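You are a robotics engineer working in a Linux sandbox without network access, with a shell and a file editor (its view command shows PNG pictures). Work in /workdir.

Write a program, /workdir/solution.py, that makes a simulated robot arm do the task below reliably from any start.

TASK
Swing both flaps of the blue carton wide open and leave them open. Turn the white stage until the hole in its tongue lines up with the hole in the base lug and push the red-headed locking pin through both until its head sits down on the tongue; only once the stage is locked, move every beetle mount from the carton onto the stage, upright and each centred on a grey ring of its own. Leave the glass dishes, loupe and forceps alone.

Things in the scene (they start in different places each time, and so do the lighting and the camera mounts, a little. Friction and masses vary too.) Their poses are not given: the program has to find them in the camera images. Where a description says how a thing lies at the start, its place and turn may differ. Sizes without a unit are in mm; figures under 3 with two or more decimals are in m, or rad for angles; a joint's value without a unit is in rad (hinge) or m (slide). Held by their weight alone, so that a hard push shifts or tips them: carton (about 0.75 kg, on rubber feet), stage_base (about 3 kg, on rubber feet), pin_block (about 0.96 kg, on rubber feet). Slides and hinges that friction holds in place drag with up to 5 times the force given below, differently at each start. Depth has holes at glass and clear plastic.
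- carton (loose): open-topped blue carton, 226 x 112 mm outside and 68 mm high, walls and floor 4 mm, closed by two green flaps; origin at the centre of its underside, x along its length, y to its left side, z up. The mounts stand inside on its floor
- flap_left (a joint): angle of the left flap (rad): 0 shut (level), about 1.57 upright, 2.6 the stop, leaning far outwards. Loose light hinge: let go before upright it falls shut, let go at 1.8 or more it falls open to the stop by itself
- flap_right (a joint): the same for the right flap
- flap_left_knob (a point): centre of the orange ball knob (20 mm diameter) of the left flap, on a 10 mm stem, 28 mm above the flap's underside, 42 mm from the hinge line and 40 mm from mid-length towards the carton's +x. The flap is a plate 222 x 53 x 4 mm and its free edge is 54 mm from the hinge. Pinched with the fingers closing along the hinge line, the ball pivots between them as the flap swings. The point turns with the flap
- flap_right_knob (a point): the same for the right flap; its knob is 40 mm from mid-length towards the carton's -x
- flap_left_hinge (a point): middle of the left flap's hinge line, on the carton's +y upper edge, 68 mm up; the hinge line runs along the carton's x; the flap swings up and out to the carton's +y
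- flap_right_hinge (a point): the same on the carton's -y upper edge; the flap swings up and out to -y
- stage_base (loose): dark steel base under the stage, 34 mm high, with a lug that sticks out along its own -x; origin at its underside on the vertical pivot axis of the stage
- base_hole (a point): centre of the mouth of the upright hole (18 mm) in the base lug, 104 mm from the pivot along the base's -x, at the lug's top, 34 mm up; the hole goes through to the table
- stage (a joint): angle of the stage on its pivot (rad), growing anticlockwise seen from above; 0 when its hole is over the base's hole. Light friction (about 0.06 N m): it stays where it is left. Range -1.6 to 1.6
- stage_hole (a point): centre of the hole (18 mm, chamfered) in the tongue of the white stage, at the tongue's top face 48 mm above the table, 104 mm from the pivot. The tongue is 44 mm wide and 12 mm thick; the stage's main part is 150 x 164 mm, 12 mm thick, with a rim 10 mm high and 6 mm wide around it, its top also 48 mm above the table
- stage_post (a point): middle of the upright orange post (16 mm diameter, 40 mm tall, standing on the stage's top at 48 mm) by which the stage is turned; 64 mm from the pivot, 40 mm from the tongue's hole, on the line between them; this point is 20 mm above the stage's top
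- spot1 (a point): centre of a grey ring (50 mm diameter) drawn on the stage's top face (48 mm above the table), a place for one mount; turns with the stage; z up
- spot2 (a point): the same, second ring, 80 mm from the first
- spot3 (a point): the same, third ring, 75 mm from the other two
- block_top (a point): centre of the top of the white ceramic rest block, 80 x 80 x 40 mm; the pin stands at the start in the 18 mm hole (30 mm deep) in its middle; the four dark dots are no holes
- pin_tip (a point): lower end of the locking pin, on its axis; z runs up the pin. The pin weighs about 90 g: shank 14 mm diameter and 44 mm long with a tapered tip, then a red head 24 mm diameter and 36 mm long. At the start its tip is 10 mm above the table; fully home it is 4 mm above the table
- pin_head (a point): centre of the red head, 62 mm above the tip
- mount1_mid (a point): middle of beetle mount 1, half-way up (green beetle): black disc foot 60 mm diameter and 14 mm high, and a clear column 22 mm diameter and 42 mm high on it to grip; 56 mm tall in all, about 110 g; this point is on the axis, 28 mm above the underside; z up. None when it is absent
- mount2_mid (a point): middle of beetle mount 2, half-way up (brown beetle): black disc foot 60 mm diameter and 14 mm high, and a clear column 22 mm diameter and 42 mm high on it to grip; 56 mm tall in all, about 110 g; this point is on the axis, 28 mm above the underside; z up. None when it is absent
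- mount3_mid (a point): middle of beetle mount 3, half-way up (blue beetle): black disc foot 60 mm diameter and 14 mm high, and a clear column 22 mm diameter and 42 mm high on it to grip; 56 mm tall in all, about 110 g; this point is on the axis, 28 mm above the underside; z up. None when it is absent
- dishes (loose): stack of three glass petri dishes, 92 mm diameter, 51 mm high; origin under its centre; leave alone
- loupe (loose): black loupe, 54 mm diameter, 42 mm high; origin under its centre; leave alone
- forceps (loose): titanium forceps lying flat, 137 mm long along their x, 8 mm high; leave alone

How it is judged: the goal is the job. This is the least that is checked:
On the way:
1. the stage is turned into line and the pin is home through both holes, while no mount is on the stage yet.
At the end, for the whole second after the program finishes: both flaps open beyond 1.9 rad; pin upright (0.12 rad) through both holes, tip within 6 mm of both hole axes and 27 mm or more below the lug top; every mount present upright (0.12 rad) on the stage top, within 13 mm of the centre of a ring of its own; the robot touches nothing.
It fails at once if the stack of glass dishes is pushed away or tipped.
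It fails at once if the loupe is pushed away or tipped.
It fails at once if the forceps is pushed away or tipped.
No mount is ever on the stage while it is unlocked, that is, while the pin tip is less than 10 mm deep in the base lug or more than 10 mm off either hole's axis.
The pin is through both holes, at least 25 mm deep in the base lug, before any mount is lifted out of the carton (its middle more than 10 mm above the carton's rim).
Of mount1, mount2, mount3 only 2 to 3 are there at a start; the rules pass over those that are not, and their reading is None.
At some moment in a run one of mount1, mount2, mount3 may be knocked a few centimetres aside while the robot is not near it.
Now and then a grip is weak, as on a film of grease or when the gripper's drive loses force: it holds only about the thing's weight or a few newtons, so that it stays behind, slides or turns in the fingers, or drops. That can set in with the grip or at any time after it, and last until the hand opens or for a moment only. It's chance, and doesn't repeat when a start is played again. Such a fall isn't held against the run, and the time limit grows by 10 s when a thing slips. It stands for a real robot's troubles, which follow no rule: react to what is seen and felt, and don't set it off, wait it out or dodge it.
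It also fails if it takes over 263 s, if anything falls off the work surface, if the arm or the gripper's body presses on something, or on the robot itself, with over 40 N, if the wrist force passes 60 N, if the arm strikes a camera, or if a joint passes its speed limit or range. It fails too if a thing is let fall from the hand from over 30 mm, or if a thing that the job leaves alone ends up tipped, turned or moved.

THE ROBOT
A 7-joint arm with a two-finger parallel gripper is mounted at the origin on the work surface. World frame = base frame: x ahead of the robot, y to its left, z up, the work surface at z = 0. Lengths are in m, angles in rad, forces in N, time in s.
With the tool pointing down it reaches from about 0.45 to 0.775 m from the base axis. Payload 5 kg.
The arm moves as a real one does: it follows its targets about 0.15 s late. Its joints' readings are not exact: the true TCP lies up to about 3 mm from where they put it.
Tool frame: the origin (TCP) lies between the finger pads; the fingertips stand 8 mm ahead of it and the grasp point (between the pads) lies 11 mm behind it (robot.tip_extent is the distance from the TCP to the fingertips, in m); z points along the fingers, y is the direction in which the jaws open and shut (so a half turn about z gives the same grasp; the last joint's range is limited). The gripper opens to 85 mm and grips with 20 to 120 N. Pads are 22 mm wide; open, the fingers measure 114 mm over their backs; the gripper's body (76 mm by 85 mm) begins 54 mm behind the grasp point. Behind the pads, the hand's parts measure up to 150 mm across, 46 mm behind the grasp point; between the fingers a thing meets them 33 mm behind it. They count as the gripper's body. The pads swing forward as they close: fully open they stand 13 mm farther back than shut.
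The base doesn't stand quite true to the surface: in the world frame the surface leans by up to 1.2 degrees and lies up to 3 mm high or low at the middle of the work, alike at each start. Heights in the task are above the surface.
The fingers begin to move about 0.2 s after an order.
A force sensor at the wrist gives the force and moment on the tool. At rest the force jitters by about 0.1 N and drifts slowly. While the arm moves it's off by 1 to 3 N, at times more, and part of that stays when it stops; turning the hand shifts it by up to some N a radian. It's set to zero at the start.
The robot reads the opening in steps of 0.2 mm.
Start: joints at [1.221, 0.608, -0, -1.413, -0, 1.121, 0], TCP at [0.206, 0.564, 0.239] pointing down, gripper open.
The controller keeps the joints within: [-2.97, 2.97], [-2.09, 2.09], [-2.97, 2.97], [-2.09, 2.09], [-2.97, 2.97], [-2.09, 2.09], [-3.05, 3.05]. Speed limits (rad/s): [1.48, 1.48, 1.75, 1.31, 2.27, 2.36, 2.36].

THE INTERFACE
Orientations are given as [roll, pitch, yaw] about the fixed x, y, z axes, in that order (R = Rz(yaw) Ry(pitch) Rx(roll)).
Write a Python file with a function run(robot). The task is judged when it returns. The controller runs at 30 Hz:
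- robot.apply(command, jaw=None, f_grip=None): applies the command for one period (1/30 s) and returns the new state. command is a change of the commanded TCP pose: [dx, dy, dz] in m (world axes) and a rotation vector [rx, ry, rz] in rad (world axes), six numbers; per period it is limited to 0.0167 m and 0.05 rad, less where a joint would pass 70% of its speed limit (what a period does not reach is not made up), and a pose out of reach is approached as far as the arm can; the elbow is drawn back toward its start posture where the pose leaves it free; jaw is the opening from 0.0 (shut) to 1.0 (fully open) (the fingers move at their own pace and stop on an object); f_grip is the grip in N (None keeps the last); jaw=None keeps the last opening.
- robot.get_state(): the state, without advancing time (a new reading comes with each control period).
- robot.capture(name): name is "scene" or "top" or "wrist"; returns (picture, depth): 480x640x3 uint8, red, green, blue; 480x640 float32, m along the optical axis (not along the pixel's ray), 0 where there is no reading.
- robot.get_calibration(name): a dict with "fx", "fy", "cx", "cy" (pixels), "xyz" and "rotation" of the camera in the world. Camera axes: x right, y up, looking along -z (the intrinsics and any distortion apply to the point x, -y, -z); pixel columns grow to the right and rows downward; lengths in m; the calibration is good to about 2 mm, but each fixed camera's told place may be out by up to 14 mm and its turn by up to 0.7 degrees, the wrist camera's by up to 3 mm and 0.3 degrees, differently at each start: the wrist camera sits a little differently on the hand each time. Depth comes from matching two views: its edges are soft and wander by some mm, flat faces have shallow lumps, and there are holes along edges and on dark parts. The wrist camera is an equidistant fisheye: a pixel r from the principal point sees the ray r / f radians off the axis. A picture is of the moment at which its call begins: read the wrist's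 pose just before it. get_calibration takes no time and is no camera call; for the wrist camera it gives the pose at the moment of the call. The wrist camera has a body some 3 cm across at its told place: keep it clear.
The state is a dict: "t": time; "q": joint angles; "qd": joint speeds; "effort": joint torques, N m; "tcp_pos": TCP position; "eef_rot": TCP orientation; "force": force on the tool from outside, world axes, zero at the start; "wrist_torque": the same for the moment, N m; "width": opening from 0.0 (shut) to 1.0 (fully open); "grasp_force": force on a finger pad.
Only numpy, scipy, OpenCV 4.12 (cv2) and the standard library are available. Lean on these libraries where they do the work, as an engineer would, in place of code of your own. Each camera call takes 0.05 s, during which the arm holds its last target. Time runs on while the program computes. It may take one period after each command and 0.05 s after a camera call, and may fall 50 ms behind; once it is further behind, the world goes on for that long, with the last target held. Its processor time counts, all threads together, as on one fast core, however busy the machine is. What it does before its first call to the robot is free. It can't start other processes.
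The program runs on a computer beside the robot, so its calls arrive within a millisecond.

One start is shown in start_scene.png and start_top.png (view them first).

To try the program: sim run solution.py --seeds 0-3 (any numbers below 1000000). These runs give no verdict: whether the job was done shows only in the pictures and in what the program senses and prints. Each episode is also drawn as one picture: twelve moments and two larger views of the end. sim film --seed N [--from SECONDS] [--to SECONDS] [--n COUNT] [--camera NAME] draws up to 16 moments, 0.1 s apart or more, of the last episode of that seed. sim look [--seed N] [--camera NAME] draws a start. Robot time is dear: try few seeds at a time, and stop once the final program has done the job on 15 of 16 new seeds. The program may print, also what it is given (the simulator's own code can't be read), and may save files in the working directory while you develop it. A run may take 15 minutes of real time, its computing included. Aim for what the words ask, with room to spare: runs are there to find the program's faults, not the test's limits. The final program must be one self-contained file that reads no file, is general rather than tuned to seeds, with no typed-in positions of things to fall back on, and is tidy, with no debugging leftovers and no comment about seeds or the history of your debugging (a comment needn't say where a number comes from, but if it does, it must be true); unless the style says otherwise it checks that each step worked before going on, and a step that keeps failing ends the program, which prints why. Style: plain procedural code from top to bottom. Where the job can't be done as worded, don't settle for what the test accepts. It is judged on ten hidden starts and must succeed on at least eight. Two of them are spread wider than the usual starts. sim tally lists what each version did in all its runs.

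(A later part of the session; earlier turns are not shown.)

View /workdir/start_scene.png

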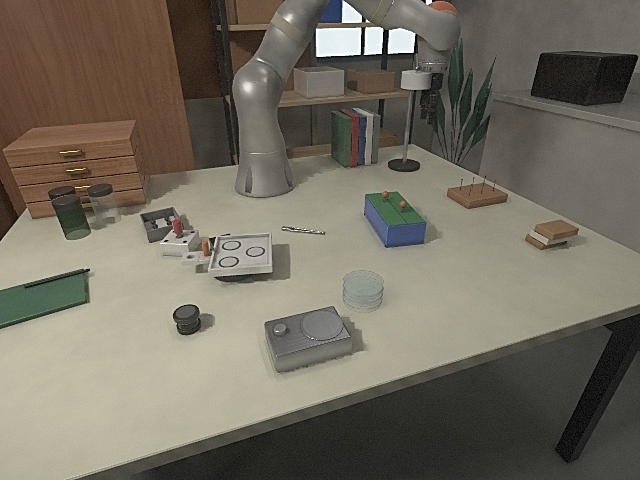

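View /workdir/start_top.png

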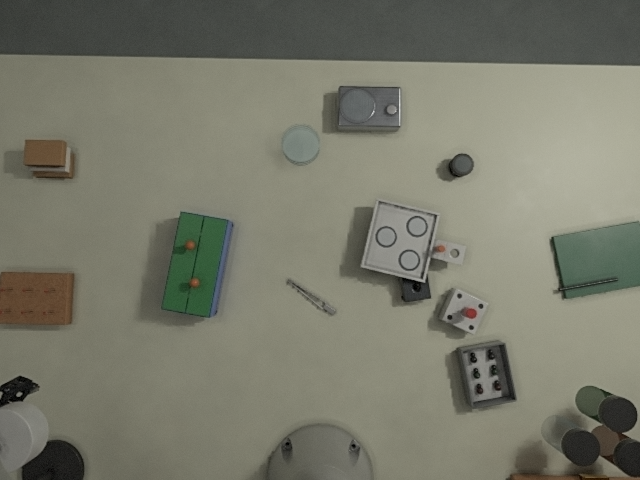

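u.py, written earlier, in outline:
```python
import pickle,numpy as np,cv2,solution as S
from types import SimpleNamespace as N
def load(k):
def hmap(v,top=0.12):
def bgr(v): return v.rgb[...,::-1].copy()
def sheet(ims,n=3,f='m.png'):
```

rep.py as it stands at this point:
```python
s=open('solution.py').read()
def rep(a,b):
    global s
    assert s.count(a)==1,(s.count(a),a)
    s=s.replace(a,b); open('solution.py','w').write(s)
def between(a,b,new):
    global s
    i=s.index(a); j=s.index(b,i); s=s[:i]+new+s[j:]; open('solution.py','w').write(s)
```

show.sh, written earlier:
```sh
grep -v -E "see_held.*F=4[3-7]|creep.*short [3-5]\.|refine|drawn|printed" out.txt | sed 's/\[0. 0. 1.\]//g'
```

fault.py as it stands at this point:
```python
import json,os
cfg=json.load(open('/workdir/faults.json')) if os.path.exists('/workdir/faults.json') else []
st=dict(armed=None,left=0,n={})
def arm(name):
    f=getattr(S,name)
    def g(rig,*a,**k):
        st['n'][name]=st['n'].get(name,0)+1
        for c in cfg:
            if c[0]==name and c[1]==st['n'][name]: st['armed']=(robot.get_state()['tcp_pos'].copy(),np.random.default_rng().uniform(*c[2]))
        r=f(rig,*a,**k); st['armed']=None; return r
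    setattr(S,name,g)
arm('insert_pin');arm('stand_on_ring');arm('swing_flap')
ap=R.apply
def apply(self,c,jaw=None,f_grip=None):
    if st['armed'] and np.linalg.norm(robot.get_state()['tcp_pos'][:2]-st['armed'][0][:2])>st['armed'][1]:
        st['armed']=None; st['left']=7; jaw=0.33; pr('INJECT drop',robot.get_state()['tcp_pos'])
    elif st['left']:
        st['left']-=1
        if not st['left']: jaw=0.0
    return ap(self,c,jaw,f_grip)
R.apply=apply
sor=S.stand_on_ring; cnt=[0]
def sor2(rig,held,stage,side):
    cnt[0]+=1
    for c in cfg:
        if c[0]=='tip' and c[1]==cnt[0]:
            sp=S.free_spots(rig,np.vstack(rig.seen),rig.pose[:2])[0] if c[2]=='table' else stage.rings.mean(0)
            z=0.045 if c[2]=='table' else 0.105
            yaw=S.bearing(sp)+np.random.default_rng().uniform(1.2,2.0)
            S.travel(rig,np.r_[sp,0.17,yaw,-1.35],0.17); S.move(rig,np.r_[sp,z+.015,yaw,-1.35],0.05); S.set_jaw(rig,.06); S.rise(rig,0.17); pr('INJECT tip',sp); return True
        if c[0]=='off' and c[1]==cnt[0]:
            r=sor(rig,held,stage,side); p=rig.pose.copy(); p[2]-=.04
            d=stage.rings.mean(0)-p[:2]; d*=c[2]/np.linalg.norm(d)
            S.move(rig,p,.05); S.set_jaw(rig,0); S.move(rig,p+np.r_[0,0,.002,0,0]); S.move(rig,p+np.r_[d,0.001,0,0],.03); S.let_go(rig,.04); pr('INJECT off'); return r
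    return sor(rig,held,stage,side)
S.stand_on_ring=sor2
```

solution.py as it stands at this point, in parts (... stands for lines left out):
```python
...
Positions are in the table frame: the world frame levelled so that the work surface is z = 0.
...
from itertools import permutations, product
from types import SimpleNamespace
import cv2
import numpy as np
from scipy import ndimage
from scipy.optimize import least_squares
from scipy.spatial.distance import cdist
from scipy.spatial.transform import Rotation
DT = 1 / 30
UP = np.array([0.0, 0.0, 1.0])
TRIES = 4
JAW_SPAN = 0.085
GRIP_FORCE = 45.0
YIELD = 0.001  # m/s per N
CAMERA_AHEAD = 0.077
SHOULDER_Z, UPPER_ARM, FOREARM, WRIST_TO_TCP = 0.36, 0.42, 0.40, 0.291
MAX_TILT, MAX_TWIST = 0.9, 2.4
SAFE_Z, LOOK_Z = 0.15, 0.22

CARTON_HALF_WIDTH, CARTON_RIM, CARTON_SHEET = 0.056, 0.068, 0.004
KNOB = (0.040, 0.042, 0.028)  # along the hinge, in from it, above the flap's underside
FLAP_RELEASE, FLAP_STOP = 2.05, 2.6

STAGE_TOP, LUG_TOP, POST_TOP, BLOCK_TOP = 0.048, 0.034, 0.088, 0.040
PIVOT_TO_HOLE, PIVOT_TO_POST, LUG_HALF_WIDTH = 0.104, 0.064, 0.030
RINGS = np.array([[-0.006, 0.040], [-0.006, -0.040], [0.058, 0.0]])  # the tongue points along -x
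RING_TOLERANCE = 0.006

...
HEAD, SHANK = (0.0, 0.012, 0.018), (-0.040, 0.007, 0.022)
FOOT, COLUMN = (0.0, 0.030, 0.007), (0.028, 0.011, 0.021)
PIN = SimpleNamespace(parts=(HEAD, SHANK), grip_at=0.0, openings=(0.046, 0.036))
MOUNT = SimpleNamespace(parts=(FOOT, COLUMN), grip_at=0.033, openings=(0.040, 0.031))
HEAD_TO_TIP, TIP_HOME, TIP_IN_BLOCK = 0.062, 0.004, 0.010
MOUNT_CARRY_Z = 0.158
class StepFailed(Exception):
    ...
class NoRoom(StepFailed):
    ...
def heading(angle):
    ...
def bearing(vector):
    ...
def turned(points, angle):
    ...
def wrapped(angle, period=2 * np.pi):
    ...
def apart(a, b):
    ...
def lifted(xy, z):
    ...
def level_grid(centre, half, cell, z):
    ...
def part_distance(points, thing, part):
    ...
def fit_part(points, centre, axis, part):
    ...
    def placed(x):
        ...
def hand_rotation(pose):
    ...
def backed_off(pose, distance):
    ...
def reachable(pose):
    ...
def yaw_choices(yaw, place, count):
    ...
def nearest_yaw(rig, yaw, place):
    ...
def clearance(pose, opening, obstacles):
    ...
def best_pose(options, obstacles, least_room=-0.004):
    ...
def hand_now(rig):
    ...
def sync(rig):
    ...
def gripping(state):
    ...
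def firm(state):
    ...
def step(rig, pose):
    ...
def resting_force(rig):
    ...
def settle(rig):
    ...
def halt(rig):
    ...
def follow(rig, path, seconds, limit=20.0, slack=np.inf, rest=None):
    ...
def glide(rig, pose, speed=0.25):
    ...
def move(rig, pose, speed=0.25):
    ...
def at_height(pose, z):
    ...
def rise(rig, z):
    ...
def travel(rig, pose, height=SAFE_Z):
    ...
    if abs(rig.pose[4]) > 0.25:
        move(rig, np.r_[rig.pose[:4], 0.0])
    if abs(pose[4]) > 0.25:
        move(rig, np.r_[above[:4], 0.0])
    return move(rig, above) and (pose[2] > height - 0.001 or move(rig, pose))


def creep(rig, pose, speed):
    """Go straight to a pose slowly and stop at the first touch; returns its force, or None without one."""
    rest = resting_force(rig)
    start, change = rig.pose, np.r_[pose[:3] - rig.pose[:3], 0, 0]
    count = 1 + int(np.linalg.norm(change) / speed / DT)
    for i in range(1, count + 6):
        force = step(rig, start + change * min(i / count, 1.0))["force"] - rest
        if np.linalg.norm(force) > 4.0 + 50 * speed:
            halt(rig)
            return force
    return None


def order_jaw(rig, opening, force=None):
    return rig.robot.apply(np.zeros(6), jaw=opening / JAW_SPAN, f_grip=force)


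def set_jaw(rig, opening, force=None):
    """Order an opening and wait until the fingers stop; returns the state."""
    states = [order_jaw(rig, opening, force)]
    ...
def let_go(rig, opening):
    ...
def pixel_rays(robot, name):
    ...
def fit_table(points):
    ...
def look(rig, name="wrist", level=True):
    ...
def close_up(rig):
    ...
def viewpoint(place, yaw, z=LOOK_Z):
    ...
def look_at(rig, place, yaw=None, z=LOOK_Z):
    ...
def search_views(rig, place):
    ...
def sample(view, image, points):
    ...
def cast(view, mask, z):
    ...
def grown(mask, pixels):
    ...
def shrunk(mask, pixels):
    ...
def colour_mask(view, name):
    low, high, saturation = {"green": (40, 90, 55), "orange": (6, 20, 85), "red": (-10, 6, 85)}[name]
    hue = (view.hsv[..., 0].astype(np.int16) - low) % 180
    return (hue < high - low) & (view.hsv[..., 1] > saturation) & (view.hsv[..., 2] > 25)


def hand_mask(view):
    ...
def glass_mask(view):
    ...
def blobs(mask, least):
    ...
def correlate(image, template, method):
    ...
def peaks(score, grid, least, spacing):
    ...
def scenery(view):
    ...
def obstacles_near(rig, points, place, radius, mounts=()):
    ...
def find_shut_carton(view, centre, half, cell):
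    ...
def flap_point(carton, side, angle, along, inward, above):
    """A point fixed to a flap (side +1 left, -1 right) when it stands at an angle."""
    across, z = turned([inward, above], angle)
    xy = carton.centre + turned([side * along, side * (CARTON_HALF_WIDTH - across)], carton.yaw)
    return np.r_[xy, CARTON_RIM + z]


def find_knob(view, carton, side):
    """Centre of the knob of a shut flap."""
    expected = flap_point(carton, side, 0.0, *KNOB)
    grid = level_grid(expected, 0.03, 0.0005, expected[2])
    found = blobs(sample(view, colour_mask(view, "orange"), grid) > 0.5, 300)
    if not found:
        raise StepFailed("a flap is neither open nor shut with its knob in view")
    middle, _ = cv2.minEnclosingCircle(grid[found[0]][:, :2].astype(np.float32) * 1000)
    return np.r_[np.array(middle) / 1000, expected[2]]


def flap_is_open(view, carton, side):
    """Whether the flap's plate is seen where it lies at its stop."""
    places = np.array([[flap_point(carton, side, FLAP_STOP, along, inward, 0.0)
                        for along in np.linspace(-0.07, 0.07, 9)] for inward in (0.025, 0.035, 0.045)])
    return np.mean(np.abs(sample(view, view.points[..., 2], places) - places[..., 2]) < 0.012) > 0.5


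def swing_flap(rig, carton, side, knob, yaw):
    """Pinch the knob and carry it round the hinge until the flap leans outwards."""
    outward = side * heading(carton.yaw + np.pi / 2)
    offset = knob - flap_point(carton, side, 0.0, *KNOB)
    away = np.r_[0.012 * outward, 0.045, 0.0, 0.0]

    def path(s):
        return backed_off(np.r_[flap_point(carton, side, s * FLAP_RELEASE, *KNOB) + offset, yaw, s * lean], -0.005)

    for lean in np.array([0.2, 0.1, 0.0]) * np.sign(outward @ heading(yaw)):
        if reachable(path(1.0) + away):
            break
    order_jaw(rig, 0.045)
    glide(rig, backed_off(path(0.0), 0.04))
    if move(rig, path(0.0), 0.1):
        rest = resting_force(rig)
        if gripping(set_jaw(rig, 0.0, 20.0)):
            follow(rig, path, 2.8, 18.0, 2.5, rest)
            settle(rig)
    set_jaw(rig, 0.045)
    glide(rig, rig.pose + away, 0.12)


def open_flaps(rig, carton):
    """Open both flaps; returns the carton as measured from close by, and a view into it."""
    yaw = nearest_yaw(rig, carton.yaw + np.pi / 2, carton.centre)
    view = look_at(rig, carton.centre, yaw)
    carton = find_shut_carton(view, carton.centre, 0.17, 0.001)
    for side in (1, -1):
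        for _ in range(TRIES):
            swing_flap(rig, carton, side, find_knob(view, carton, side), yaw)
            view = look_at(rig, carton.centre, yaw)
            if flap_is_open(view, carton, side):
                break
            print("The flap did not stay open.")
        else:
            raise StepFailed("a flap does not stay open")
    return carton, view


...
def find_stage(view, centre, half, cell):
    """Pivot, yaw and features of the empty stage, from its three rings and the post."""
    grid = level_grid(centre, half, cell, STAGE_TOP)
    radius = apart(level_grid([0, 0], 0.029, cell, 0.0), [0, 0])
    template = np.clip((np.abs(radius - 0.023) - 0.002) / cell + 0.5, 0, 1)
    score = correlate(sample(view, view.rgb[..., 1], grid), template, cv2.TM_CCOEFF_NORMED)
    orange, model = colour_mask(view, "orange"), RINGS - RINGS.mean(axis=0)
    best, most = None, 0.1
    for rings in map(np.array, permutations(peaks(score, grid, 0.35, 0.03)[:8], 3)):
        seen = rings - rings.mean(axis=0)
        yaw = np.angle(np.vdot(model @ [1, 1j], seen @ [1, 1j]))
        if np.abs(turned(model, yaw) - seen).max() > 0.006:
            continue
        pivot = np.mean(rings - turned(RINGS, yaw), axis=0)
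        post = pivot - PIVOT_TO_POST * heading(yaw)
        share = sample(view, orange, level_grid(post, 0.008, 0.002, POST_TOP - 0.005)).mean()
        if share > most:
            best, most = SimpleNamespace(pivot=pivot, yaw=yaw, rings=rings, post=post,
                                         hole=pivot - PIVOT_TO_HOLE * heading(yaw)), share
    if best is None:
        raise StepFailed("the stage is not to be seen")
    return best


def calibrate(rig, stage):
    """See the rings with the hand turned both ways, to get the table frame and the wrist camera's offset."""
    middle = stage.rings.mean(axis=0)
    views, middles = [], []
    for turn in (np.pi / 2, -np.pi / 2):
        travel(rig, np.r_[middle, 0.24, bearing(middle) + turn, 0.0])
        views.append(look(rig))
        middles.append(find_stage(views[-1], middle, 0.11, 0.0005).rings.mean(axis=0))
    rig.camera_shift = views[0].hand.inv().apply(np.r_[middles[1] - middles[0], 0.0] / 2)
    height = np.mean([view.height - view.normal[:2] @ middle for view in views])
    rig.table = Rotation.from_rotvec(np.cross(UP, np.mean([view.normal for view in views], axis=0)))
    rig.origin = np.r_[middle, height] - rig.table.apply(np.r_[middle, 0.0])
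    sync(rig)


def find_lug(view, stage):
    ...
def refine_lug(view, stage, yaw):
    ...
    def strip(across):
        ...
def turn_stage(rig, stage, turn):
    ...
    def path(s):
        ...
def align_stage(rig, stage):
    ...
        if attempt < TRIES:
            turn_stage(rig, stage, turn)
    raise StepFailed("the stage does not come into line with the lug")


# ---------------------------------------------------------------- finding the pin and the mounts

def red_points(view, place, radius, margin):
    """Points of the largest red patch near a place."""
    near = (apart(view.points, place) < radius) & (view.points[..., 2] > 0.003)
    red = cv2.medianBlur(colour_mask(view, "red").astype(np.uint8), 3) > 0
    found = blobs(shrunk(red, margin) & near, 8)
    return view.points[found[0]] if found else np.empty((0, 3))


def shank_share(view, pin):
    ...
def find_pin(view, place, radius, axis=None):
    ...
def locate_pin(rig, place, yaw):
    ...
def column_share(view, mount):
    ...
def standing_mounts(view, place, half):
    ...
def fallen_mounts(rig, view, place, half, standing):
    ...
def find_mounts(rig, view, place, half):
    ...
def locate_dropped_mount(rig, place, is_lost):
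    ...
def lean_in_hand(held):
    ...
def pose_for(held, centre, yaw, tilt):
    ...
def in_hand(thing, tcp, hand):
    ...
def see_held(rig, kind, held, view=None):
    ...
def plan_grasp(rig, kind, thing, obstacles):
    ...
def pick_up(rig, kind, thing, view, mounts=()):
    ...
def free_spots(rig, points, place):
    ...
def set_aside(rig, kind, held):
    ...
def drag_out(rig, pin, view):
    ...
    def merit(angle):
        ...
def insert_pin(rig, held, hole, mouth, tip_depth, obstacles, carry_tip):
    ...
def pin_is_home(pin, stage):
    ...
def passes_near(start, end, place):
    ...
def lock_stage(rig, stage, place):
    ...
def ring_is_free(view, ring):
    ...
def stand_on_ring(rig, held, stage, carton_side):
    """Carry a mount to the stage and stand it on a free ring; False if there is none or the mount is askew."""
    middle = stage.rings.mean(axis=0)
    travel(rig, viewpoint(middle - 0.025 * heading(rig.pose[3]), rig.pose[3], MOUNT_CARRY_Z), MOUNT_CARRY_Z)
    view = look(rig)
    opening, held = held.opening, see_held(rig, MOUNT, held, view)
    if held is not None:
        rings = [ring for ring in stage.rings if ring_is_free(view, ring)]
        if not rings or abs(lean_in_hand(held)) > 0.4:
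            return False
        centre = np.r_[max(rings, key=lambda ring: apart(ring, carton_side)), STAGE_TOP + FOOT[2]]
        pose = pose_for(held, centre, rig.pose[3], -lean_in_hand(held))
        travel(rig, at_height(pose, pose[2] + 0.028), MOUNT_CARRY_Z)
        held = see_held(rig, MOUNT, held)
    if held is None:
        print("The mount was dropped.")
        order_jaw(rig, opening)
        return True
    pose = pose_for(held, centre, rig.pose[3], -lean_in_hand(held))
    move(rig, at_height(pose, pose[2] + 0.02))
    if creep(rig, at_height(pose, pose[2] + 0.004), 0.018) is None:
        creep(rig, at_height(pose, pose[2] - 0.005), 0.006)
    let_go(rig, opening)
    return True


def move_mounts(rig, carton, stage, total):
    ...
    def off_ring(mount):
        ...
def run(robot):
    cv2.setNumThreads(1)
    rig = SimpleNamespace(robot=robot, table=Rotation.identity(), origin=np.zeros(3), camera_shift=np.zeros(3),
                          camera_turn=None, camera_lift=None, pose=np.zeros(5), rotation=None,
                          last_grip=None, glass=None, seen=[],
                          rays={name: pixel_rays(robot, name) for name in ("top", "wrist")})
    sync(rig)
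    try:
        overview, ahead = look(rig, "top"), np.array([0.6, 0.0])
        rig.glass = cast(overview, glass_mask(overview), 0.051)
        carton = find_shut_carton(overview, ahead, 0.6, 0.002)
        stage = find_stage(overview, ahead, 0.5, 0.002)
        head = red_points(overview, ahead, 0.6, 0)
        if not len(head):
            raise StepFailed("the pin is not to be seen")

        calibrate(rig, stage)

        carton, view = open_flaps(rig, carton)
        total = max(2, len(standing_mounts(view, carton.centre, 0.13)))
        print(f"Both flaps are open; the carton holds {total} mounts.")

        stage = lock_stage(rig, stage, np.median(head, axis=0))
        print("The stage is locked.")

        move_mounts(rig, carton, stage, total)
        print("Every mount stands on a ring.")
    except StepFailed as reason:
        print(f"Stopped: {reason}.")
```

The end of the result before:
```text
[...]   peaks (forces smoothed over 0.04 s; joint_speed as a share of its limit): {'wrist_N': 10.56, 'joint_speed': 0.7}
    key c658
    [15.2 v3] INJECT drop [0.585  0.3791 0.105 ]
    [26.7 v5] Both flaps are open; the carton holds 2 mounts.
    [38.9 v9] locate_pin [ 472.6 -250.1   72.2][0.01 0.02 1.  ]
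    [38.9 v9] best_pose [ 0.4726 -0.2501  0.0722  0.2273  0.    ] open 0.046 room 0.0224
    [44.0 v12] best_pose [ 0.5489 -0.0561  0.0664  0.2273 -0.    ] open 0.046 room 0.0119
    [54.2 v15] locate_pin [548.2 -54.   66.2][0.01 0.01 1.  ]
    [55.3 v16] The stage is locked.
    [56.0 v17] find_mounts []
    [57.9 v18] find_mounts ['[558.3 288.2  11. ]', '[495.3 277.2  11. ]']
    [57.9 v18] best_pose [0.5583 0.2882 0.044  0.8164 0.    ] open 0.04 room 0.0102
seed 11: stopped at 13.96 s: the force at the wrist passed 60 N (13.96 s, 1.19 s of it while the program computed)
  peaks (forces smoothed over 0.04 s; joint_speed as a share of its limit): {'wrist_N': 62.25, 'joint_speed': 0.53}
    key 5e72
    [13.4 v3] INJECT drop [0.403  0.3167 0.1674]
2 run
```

```bash
cd /workdir; python3 - <<'E'
s=open('fault.py').read()
s=s.replace("    if st['armed'] and np","    if st['armed'] and not S.gripping(robot.get_state()): st['armed']=(robot.get_state()['tcp_pos'].copy(),st['armed'][1])\n    if st['armed'] and np")
s=s.replace("            yaw=S.bearing(sp)+np.random.default_rng().uniform(1.2,2.0)\n","""            P=np.vstack(rig.seen); rg=np.random.default_rng()
            sps=S.free_spots(rig,P,np.array([.6,.1])) if c[2]=='table' else [sp]
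            b=S.best_pose([(np.r_[q,z+.015,y,-1.3],.06,rg.uniform(0,3)) for q in sps for y in S.yaw_choices(0,q,24)],S.obstacles_near(rig,P[P[:,2]>.01],sp,.8),0.007); yaw=b.pose[3]; sp=b.pose[:2]
""").replace("-1.35","-1.3")
open('fault.py','w').write(s)
E
echo '[["tip",1,"table"],["swing_flap",1,[0.01,0.05]]]' > faults.json
sim run dev.py --seeds 10-11 > out.txt; sh show.sh
```

```text
seed 10: ran (18.87 s, 0.32 s of it while the program computed)
  peaks (forces smoothed over 0.04 s; joint_speed as a share of its limit): {'wrist_N': 5.04, 'joint_speed': 0.67}
    key c658
    [13.4 v3] INJECT drop [0.5854 0.354  0.1149]
    [17.6 v4] The flap did not stay open.
    [17.6 v4] Stopped: a flap is neither open nor shut with its knob in view.
seed 11: ran (75.14 s, 1.39 s of it while the program computed)
  peaks (forces smoothed over 0.04 s; joint_speed as a share of its limit): {'wrist_N': 10.9, 'joint_speed': 0.69}
    key 5e72
    [15.5 v3] INJECT drop [0.4212 0.3908 0.114 ]
    [20.2 v4] The flap did not stay open.
    [35.7 v6] Both flaps are open; the carton holds 3 mounts.
    [48.9 v10] locate_pin [ 487.9 -284.4   72.3][ 0.01 -0.    1.  ]
    [48.9 v10] best_pose [ 0.4879 -0.2844  0.0723 -0.2769  0.    ] open 0.046 room 0.0236
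    [53.9 v13] best_pose [ 0.5088 -0.0363  0.0664 -0.2769 -0.    ] open 0.046 room 0.0121
    [64.3 v16] locate_pin [508.3 -33.2  66.3][-0.01 -0.01  1.  ]
    [65.5 v17] The stage is locked.
    [66.2 v18] find_mounts []
    [68.5 v19] find_mounts ['[388.6 339.   11. ]', '[320.6 339.   11. ]', '[469.6 341.   11. ]']
    [68.5 v19] best_pose [ 0.3886  0.339   0.044  -0.2768  0.    ] open 0.04 room 0.0079
    [73.8 v22] Stopped: no pose of the hand is both within reach and clear of other things.
2 run
```

```bash
cd /workdir; python3 -c "
from u import *
l,v=load('c658'); l2,w=load('5e72'); sheet([bgr(v[3]),bgr(v[4]),hmap(v[4]),bgr(w[0]),bgr(w[19]),bgr(w[4])])"; sim film --seed 10 --from 13.2 --to 17.6 --n 12 --camera wrist
```

View /workdir/m.png

```text
picture: /workdir/pics/part_3_10.png
```

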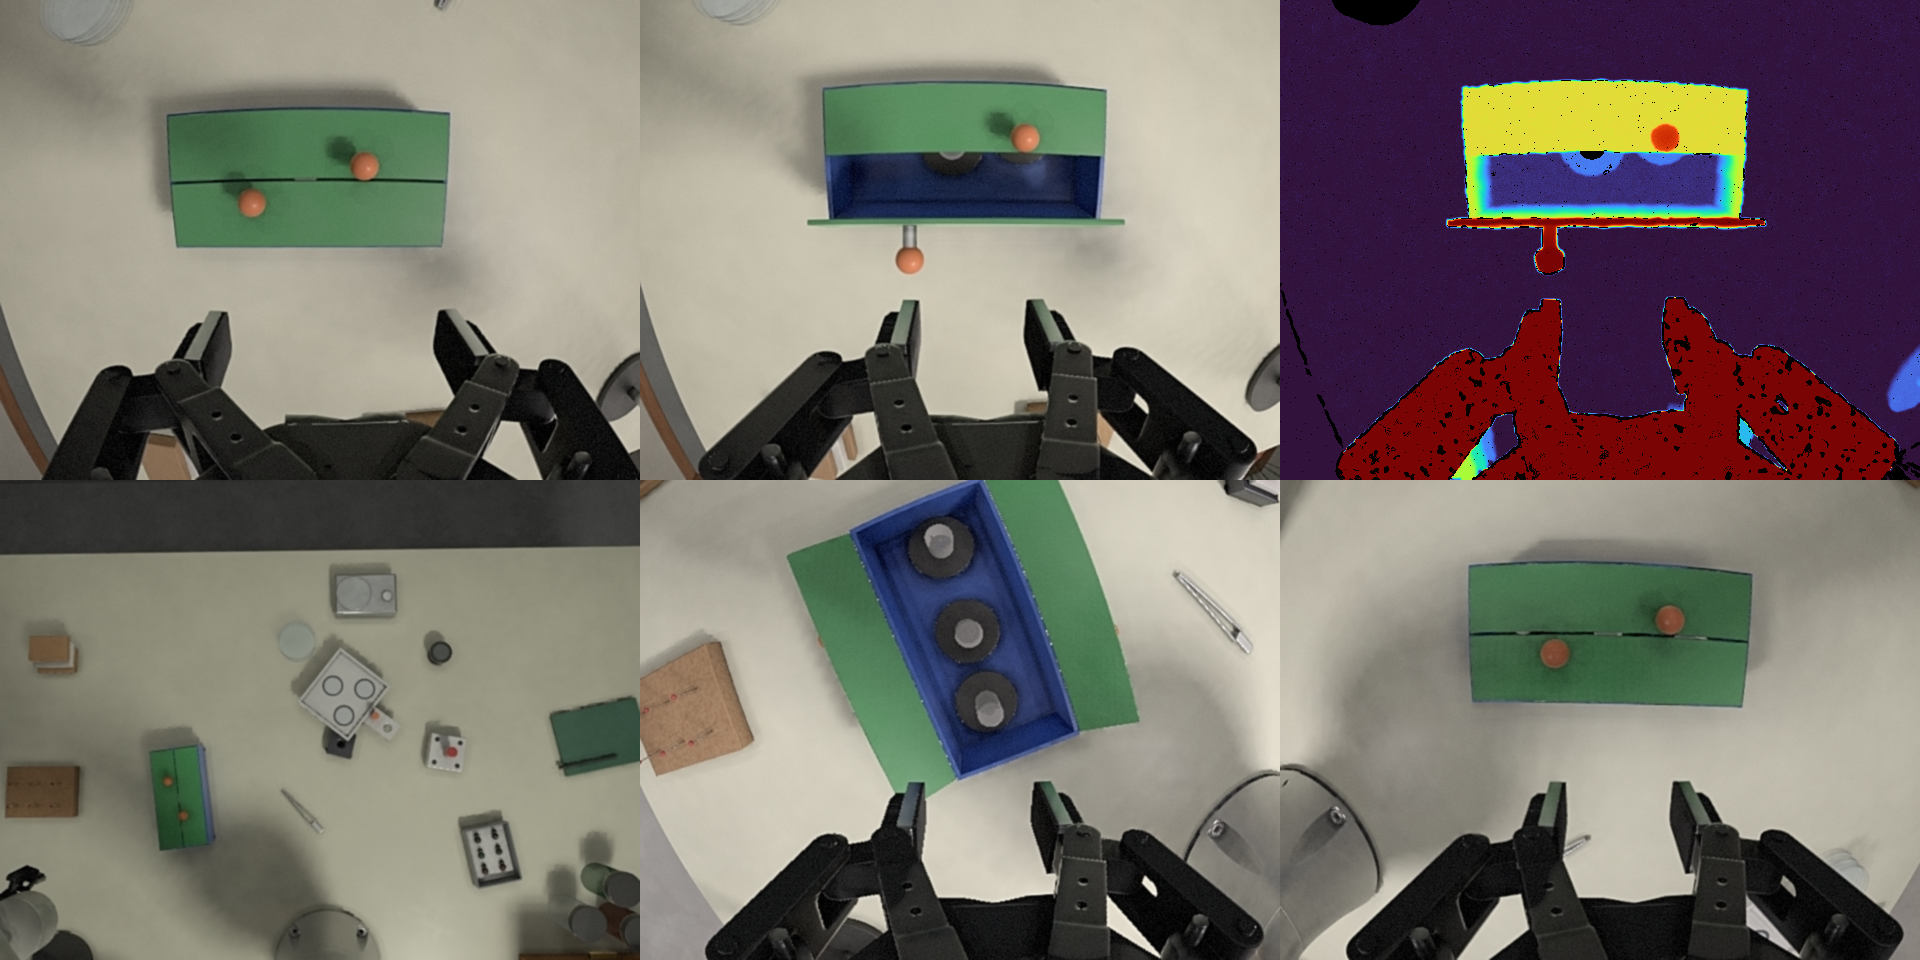

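```bash
cd /workdir; python3 - <<'E'
from rep import *
between("def find_knob","def flap_is_open",'''def find_knob(view, carton, side):
    """The flap's angle, from where its knob is on its arc, and the knob's centre."""
    orange = colour_mask(view, "orange")
    angles = np.arange(0.0, FLAP_STOP, 0.02)
    arc = np.array([flap_point(carton, side, angle, *KNOB) for angle in angles])
    points = view.points[shrunk(orange, 2) & ~np.isnan(view.points[..., 2])]
    points = points[cdist(points, arc).min(axis=1) < 0.02]
    if len(points) < 30:
        raise StepFailed("a flap is not open and its knob is not to be seen")
    nearest = np.argmin(np.median(np.abs(cdist(points, arc) - KNOB_RADIUS), axis=0)
                        + (arc[:, 2] > np.median(points[:, 2])))
    nearest = 0 if angles[nearest] < 0.15 else nearest
    grid = level_grid(arc[nearest], 0.025, 0.0005, arc[nearest, 2])
    outline = grid[blobs(sample(view, orange, grid) > 0.5, 1)[0]][:, :2]
    middle, _ = cv2.minEnclosingCircle(outline.astype(np.float32) * 1000)
    return angles[nearest], np.r_[np.array(middle) / 1000, arc[nearest, 2]]


''')
rep("FLAP_RELEASE, FLAP_STOP =","KNOB_RADIUS = 0.010\nFLAP_RELEASE, FLAP_STOP =")
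rep("def swing_flap(rig, carton, side, knob, yaw):","def swing_flap(rig, carton, side, view, yaw):")
rep("    offset = knob - flap_point(carton, side, 0.0, *KNOB)\n","    angle, knob = find_knob(view, carton, side)\n    offset = knob - flap_point(carton, side, angle, *KNOB)\n")
rep('''        return backed_off(np.r_[flap_point(carton, side, s * FLAP_RELEASE, *KNOB) + offset, yaw, s * lean], -0.005)
''','''        place = flap_point(carton, side, angle + s * (FLAP_RELEASE - angle), *KNOB) + offset
        return backed_off(np.r_[place, yaw, s * lean], -0.005)
''')
rep("swing_flap(rig, carton, side, find_knob(view, carton, side), yaw)","swing_flap(rig, carton, side, view, yaw)")
s=open('fault.py').read()
i=s.index("            sp=S.free"); j=s.index("        if c[0]=='off'")
s=s[:i]+'''            P=np.vstack(rig.seen); rg=np.random.default_rng()
            sp=S.free_spots(rig,P,np.array([.6,.1]))[0] if c[2]=='table' else stage.rings.mean(0); z0=0 if c[2]=='table' else .048
            ob=S.obstacles_near(rig,P[P[:,2]>.01],sp,.8)
            ys=[y for y in S.yaw_choices(0,sp,48) if all(S.reachable(np.r_[sp,z0+.04,y,t]) and S.clearance(np.r_[sp,z0+.04,y,t],.05,ob)>.004 for t in(.7,-.9))]
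            y=rg.choice(ys); S.travel(rig,np.r_[sp,z0+.06,y,0],.17); S.creep(rig,np.r_[sp,z0+.035,y,0],.01); S.let_go(rig,.05)
            S.travel(rig,np.r_[sp,z0+.09,y,.7]); S.move(rig,np.r_[sp,z0+.042,y,.7],.03); S.set_jaw(rig,0); S.rise(rig,z0+.09); S.move(rig,np.r_[sp,z0+.09,y,-.9]); S.move(rig,np.r_[sp,z0+.04,y,-.9],.03); S.set_jaw(rig,.06); S.rise(rig,.17); pr('INJECT tip',sp); return True
'''+s[j:]
open('fault.py','w').write(s)
E
python3 -c "
from u import *
l,v=load('c658'); c=S.find_shut_carton(v[3],v[3].eye,.2,.001)
for i in (3,4):
  for s in (1,-1): a,k=S.find_knob(v[i],c,s); print(a,k-S.flap_point(c,s,a,*S.KNOB))"
sim run dev.py --seeds 10-11 > out.txt; sh show.sh
```

```text
0.0 [-0.0005  0.      0.    ]
0.0 [-0.0006  0.0024  0.    ]
1.26 [-0.0013  0.0015  0.    ]
0.0 [-0.0011  0.0027  0.    ]
seed 10: ran (73.96 s, 3.94 s of it while the program computed)
  peaks (forces smoothed over 0.04 s; joint_speed as a share of its limit): {'wrist_N': 11.69, 'joint_speed': 0.7}
    key c658
    [14.4 v3] INJECT drop [0.5855 0.339  0.1144]
    [18.8 v4] The flap did not stay open.
    [34.6 v6] Both flaps are open; the carton holds 2 mounts.
    [47.2 v10] locate_pin [ 473.1 -250.1   72.2]
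    [47.2 v10] best_pose [ 0.4731 -0.2501  0.0722  0.2273  0.    ] open 0.046 room 0.0220
    [52.2 v13] best_pose [ 0.549  -0.0562  0.0664  0.2273 -0.    ] open 0.046 room 0.0117
    [60.3 v15] see_held [-0.1  0.   5. ][-0. -0. -1.] F=49
    [62.8 v16] locate_pin [546.9 -55.7  66.2][-0.01  0.02  1.  ]
    [64.1 v17] The stage is locked.
    [64.8 v18] find_mounts []
    [66.6 v19] find_mounts ['[559. 288.  11.]', '[496. 277.  11.]']
    [66.7 v19] best_pose [0.559  0.288  0.044  0.8164 0.    ] open 0.04 room 0.0094
    Traceback (most recent call last):
      File "/workdir/dev.py", line 22, in run
        try: S.run(R())
             ~~~~~^^^^^
      File "solution.py", line 1130, in run
        move_mounts(rig, carton, stage, total)
        ~~~~~~~~~~~^^^^^^^^^^^^^^^^^^^^^^^^^^^
      File "<string>", line 4, in g
      File "solution.py", line 1099, in move_mounts
        if held is not None and (abs(lean_in_hand(held)) > 0.3 or not stand_on_ring(rig, held, stage, carton.centre)):
                                                                      ~~~~~~~~~~~~~^^^^^^^^^^^^^^^^^^^^^^^^^^^^^^^^^
      File "<string>", line 32, in sor2
      File "numpy/random/_generator.pyx", line 869, in numpy.random._generator.Generator.choice
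    ValueError: a cannot be empty unless no samples are taken
seed 11: ran (186.1 s, 4.48 s of it while the program computed)
  peaks (forces smoothed over 0.04 s; joint_speed as a share of its limit): {'wrist_N': 18.95, 'joint_speed': 0.69}
    key 5e72
    [15.7 v3] INJECT drop [0.4208 0.3962 0.1143]
    [20.3 v4] The flap did not stay open.
    [35.8 v6] Both flaps are open; the carton holds 3 mounts.
    [49.0 v10] locate_pin [ 484.7 -281.7   72.4][0.03 0.01 1.  ]
    [49.0 v10] best_pose [ 0.4847 -0.2817  0.0724 -0.2741  0.    ] open 0.046 room 0.0217
    [54.0 v13] best_pose [ 0.5087 -0.0366  0.0665 -0.2741 -0.    ] open 0.046 room 0.0115
    [64.3 v16] locate_pin [507.5 -34.3  66.2][-0.    0.01  1.  ]
    [65.4 v17] The stage is locked.
    [66.1 v18] find_mounts []
    [68.4 v19] find_mounts ['[388.8 339.1  11. ]', '[320.8 339.1  11. ]', '[469.8 341.1  11. ]']
    [68.4 v19] best_pose [ 0.3888  0.3391  0.044  -0.274   0.    ] open 0.04 room 0.0080
    [95.1 v22] INJECT tip [0.61 0.17]
    [98.5 v23] find_mounts []
    [100.8 v24] find_mounts ['[320.8 340.1  11. ]', '[469.8 341.1  11. ]']
    [100.9 v24] best_pose [0.3208 0.3401 0.044  2.6178 0.    ] open 0.04 room 0.0052
    [116.0 v30] find_mounts ['[664.4 -79.5  55. ]']
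    [118.3 v31] find_mounts ['[469.8 341.1  11. ]']
    [118.4 v31] best_pose [0.4698 0.3411 0.044  2.9569 0.    ] open 0.04 room 0.0054
    [133.3 v37] find_mounts ['[664.4 -79.5  55. ]', '[ 592.4 -100.5   55. ]']
    [135.6 v38] find_mounts []
    [138.3 v39] find_mounts ['[590.  -99.1  55. ]', '[661.  -78.1  55. ]', '[606.  186.5  29.2][ 0.24 -0.88 -0.41]']
    [139.6 v40] find_mounts ['[605.3 186.8  29.6][ 0.23 -0.89 -0.4 ]']
    [139.6 v40] best_pose [ 0.6128  0.1576  0.0163  1.8211 -0.55  ] open 0.04 room 0.0048
    [149.6 v40] best_pose [0.6298 0.2724 0.0497 2.0033 0.9   ] open 0.05 room 0.0222
    [164.1 v41] find_mounts ['[664.4 -79.5  55. ]', '[ 592.4 -100.5   55. ]']
    [166.4 v42] find_mounts []
    [169.2 v43] find_mounts ['[589.  -99.1  55. ]', '[661.  -78.1  55. ]', '[618.  285.9   7. ]']
    [170.5 v44] find_mounts ['[617.  288.9   7. ]']
    [170.5 v44] best_pose [0.617  0.2889 0.04   0.2603 0.    ] open 0.04 room 0.0187
    [184.6 v50] find_mounts ['[614.4 -24.5  55. ]', '[664.4 -80.5  55. ]', '[ 592.4 -101.5   55. ]']
    [184.6 v50] move_mounts rings [[613.9, -24.0], [591.9, -101.5], [664.4, -80.0]]
    [184.6 v50] Every mount stands on a ring.
2 run
```

```bash
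cd /workdir; wc -l solution.py; grep -c "^def " solution.py; grep "^def " solution.py | cut -d'(' -f1 | sort | uniq -d; cat > t5.py <<'E'
from u import *
import glob,sys
keys=sorted({f[2:6] for f in glob.glob('d/????_000.pkl')})
pk=S.peaks
for k in keys:
    l,v=load(k); rec=[]
    def peaks(score,grid,least,sp):
        r=pk(score,grid,least,sp); rec.append([round(float(score[S.apart(grid,p)<1e-6][0]),2) for p in r][:5]); return r
    S.peaks=peaks
    st=S.find_stage(v[0],[.6,0],.5,.002); c=S.find_shut_carton(v[0],[.6,0],.6,.002); top=rec[-1]
    st=S.find_stage(v[2],st.pivot,.13,.0005); w=rec[-1]
    def hs(view,m):
        h=view.hsv[m].astype(int); h[:,0]=(h[:,0]+90)%180-90; return np.percentile(h,50,axis=0).astype(int).tolist()
    P=v[0].points; sat=v[0].hsv[...,1]>60
    hd=np.median(S.red_points(v[0],[.6,0],.6,0),0)
    red=hs(v[0],(S.apart(P,hd)<.01)&sat)
    org=hs(v[2],(S.apart(v[2].points,st.post)<.006)&(v[2].points[...,2]>.08))
    gr=hs(v[0],S.apart(P,c.centre)<.03)
    rec.clear(); ms=[]
    for x in v[4:7]:
        if S.apart(x.eye,c.centre)<.08: rec.clear(); ms=S.standing_mounts(x,c.centre,.13); sc=rec[1]
    print(k,'rings top',top,'wrist',w,'red',red,len(S.red_points(v[0],[.6,0],.6,0)),'org',org,'green',gr,'mounts',len(ms),sc)
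E
python3 t5.py 2>&1 | tail -20
```

```text
1133 solution.py
91
0ff6 rings top [0.79, 0.78, 0.76, 0.44] wrist [0.91, 0.87, 0.87] red [2, 132, 102] 93 org [10, 145, 139] green [64, 123, 92] mounts 3 [1.37, 1.33, 1.33]
1d91 rings top [0.81, 0.79, 0.79, 0.44] wrist [0.9, 0.88, 0.86] red [4, 109, 116] 77 org [10, 138, 152] green [62, 104, 79] mounts 3 [1.43, 1.35, 1.14]
25a3 rings top [0.82, 0.82, 0.81, 0.44] wrist [0.92, 0.89, 0.87] red [2, 139, 112] 106 org [11, 143, 137] green [65, 113, 108] mounts 2 [1.42, 1.27]
2fe9 rings top [0.82, 0.81, 0.79, 0.45] wrist [0.89, 0.89, 0.86] red [2, 131, 91] 81 org [10, 140, 161] green [63, 98, 91] mounts 3 [1.4, 1.36, 1.28]
5e72 rings top [0.84, 0.84, 0.8, 0.46] wrist [0.91, 0.86, 0.8] red [2, 137, 122] 85 org [9, 144, 148] green [63, 117, 83] mounts 3 [1.41, 1.37, 1.08]
650d rings top [0.83, 0.83, 0.78, 0.48] wrist [0.89, 0.88, 0.81] red [3, 133, 110] 93 org [9, 120, 162] green [63, 113, 84] mounts 2 [1.44, 1.33]
a2bf rings top [0.81, 0.81, 0.81, 0.45] wrist [0.89, 0.86, 0.78] red [2, 138, 125] 80 org [8, 129, 172] green [63, 114, 93] mounts 3 [1.44, 1.39, 1.33]
a320 rings top [0.84, 0.82, 0.82, 0.49] wrist [0.93, 0.91, 0.9] red [2, 123, 99] 103 org [15, 26, 22] green [65, 116, 100] mounts 3 [1.39, 1.33, 1.3]
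c658 rings top [0.82, 0.81, 0.78, 0.51] wrist [0.89, 0.88, 0.83] red [3, 124, 86] 71 org [9, 140, 167] green [62, 94, 73] mounts 2 [1.42, 1.32]
da81 rings top [0.84, 0.82, 0.8, 0.46] wrist [0.87, 0.85, 0.81] red [3, 117, 105] 104 org [9, 128, 148] green [63, 116, 113] mounts 3 [1.43, 1.36, 1.28]
ebdc rings top [0.83, 0.79, 0.73, 0.43] wrist [0.91, 0.88, 0.79] red [3, 123, 105] 113 org [9, 134, 150] green [64, 114, 112] mounts 2 [1.36, 1.27]
```

```bash
cd /workdir; python3 - <<'E'
from rep import *
rep("    best, most = None, 0.1\n","    best, most = None, -np.inf\n")
rep('''        if np.abs(turned(model, yaw) - seen).max() > 0.006:
            continue
''','''        misfit = apart(turned(model, yaw), seen).max()
        if misfit > 0.005:
            continue
''')
rep('''        share = sample(view, orange, level_grid(post, 0.008, 0.002, POST_TOP - 0.005)).mean()
        if share > most:''','''        merit = sample(view, orange, level_grid(post, 0.008, 0.002, POST_TOP - 0.005)).mean() - misfit / 0.005
        if merit > most:''')
rep("heading(yaw)), share","heading(yaw)), merit")
rep('''    for turn in (np.pi / 2, -np.pi / 2):
        travel(rig, np.r_[middle, 0.24, bearing(middle) + turn, 0.0])
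''','''    for yaw in bearing(middle) + np.array([np.pi / 2, -np.pi / 2]):
        travel(rig, np.r_[middle - 0.025 * heading(yaw), 0.24, yaw, 0.0])
''')
rep('"red": (-10, 6, 85)','"red": (-10, 7, 85)')
rep('''def red_points(view, place, radius, margin):''','''def red_points(view, place, radius, margin, lowest=0.003):''')
rep("(view.points[..., 2] > 0.003)\n    red","(view.points[..., 2] > lowest)\n    red")
rep("red_points(overview, ahead, 0.6, 0)","red_points(overview, ahead, 0.6, 0, BLOCK_TOP + 0.01)")
between("def creep","def order_jaw",'''def creep(rig, pose, speed):
    """Go straight to a pose slowly; stops at the first touch or if the load is lost, and then returns the force."""
    loaded = gripping(rig.robot.get_state())
    rest = resting_force(rig)
    start, change = rig.pose, np.r_[pose[:3] - rig.pose[:3], 0, 0]
    count = 1 + int(np.linalg.norm(change) / speed / DT)
    for i in range(1, count + 6):
        state = step(rig, start + change * min(i / count, 1.0))
        if np.linalg.norm(state["force"] - rest) > 4.0 + 50 * speed or (loaded and not gripping(state)):
            halt(rig)
            return state["force"] - rest
    return None


''')
rep("    move(rig, at_height(pose, pose[2] + 0.02))\n","    move(rig, at_height(pose, rig.pose[2]))\n")
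s=open('fault.py').read()
s+='''
mm=S.move_mounts
def mm2(rig,carton,stage,total):
    if ['corner'] in cfg:
        v=S.look_at(rig,carton.centre); ms=S.standing_mounts(v,carton.centre,.13)
        m=max(ms,key=lambda m:abs(S.turned(m.centre[:2]-carton.centre,-carton.yaw)[0])); q=np.sign(S.turned(m.centre[:2]-carton.centre,-carton.yaw))
        rig.pose; y=S.nearest_yaw(rig,carton.yaw+S.bearing(q),m.centre); p=np.r_[m.centre[:2],.048,y,0]
        S.order_jaw(rig,.032); S.travel(rig,S.at_height(p,.085)); S.creep(rig,p,.012); S.set_jaw(rig,0,20.)
        t=np.r_[carton.centre+S.turned(q*[.0785,.0215],carton.yaw),.049,y,0]; S.creep(rig,S.at_height(p,.049),.01); S.creep(rig,t,.008); S.let_go(rig,.027); pr('INJECT corner',t)
    return mm(rig,carton,stage,total)
S.move_mounts=mm2
'''
open('fault.py','w').write(s)
E
echo '[["off",1,0.032],["corner"]]' > faults.json
sim run dev.py --seeds 12-13 > out.txt; sh show.sh
```

```text
seed 12: ran (157.68 s, 2.2 s of it while the program computed)
  peaks (forces smoothed over 0.04 s; joint_speed as a share of its limit): {'wrist_N': 13.19, 'joint_speed': 0.7}
    key 4dec
    [27.8 v5] Both flaps are open; the carton holds 3 mounts.
    [41.1 v9] locate_pin [ 472.8 -407.5   72. ][0.   0.03 1.  ]
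    [41.1 v9] best_pose [ 0.4728 -0.4075  0.072  -0.2904  0.    ] open 0.046 room 0.0219
    [46.2 v12] best_pose [ 0.5233  0.0274  0.0666 -0.2904 -0.    ] open 0.046 room 0.0119
    [55.2 v13] creep [-2.  -0.6  9.3] short 2.5
    [57.6 v15] locate_pin [521.9  30.   66. ][-0.01  0.02  1.  ]
    [58.7 v16] The stage is locked.
    [70.4 v17] INJECT corner [0.6347 0.3152 0.049  0.5972 0.    ]
    [72.8 v18] find_mounts []
    [74.6 v19] find_mounts ['[512.5 317.8  11. ]', '[572.5 321.8  11. ]', '[635.5 315.8  11. ]']
    [74.6 v19] best_pose [0.5125 0.3178 0.044  0.5976 0.    ] open 0.04 room 0.0123
    [91.7 v24] INJECT off
    [93.0 v25] find_mounts ['[625.8 -17.5  55. ]']
    [93.0 v25] best_pose [ 0.6258 -0.0175  0.088   0.5975  0.    ] open 0.04 room 0.0186
    [105.8 v31] find_mounts ['[606.8 -37.5  55. ]']
    [107.5 v32] find_mounts ['[572.5 321.8  11. ]', '[635.5 315.8  11. ]']
    [107.6 v32] best_pose [0.5725 0.3218 0.044  0.9902 0.    ] open 0.04 room 0.0096
    [122.3 v38] find_mounts ['[606.8 -37.5  55. ]', '[677.8 -18.5  55. ]']
    [124.1 v39] find_mounts ['[635.5 314.8  11. ]']
    [124.2 v39] best_pose [0.6355 0.3148 0.044  2.1686 0.    ] open 0.031 room 0.0018
    [131.8 v42] see_held [ 0.2 -0.  33.6][-0.01  0.   -1.  ] F=23
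    [133.5 v42] The grip did not hold.
    [136.8 v43] find_mounts ['[606.8 -37.5  55. ]', '[677.8 -18.5  55. ]']
    [138.6 v44] find_mounts ['[634.5 315.8  11. ]']
    [138.7 v44] best_pose [0.6345 0.3158 0.044  0.7154 0.    ] open 0.031 room 0.0017
    [156.3 v50] find_mounts ['[629.8  37.5  55. ]', '[606.8 -37.5  55. ]', '[678.8 -18.5  55. ]']
    [156.3 v50] move_mounts rings [[628.9, 37.8], [605.9, -38.7], [678.4, -18.7]]
    [156.3 v50] Every mount stands on a ring.
seed 13: ran (133.7 s, 1.87 s of it while the program computed)
  peaks (forces smoothed over 0.04 s; joint_speed as a share of its limit): {'wrist_N': 11.34, 'joint_speed': 0.7}
    key e934
    [27.9 v5] Both flaps are open; the carton holds 2 mounts.
    [40.6 v9] locate_pin [ 508.5 -386.    72. ][0.02 0.   1.  ]
    [40.6 v9] best_pose [ 0.5085 -0.386   0.072  -0.3647  0.    ] open 0.046 room 0.0227
    [45.7 v12] best_pose [ 0.4849 -0.1185  0.0666 -0.3647 -0.    ] open 0.046 room 0.0123
    [53.9 v13] creep [-1.1  0.2  7.1] short 2.8
    [56.6 v15] locate_pin [ 484.2 -116.    66. ][-0.  0.  1.]
    [57.7 v16] The stage is locked.
    [68.2 v17] INJECT corner [ 0.6034  0.1082  0.049  -1.1354  0.    ]
    [70.0 v18] find_mounts []
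    [71.8 v19] find_mounts ['[544.1 177.4  11. ]', '[603.1 108.4  11. ]']
    [71.8 v19] best_pose [ 0.5441  0.1774  0.044  -1.7248  0.    ] open 0.04 room 0.0096
    [76.6 v22] see_held [ 0.2 -0.  33.1][-0.  0. -1.] F=16
    [78.4 v22] The grip did not hold.
    [81.4 v23] find_mounts []
    [83.2 v24] find_mounts ['[544.1 177.4  11. ]', '[602.1 108.4  11. ]']
    [83.2 v24] best_pose [ 0.5441  0.1774  0.044  -1.7252  0.    ] open 0.04 room 0.0104
    [100.0 v29] INJECT off
    [101.3 v30] find_mounts ['[ 585.5 -171.2   55. ]']
    [101.3 v30] best_pose [ 0.5855 -0.1712  0.088  -1.7253  0.    ] open 0.04 room 0.0186
    [114.4 v36] find_mounts ['[ 562.5 -190.2   55. ]']
    [116.1 v37] find_mounts ['[602.1 108.4  11. ]']
    [116.2 v37] best_pose [ 0.6021  0.1084  0.044  -1.1361  0.    ] open 0.031 room 0.0014
    [132.3 v43] find_mounts ['[ 636.5 -177.2   55. ]', '[ 562.5 -190.2   55. ]']
    [132.3 v43] move_mounts rings [[591.1, -116.1], [562.1, -191.1], [636.1, -176.6]]
    [132.3 v43] Every mount stands on a ring.
2 run
```

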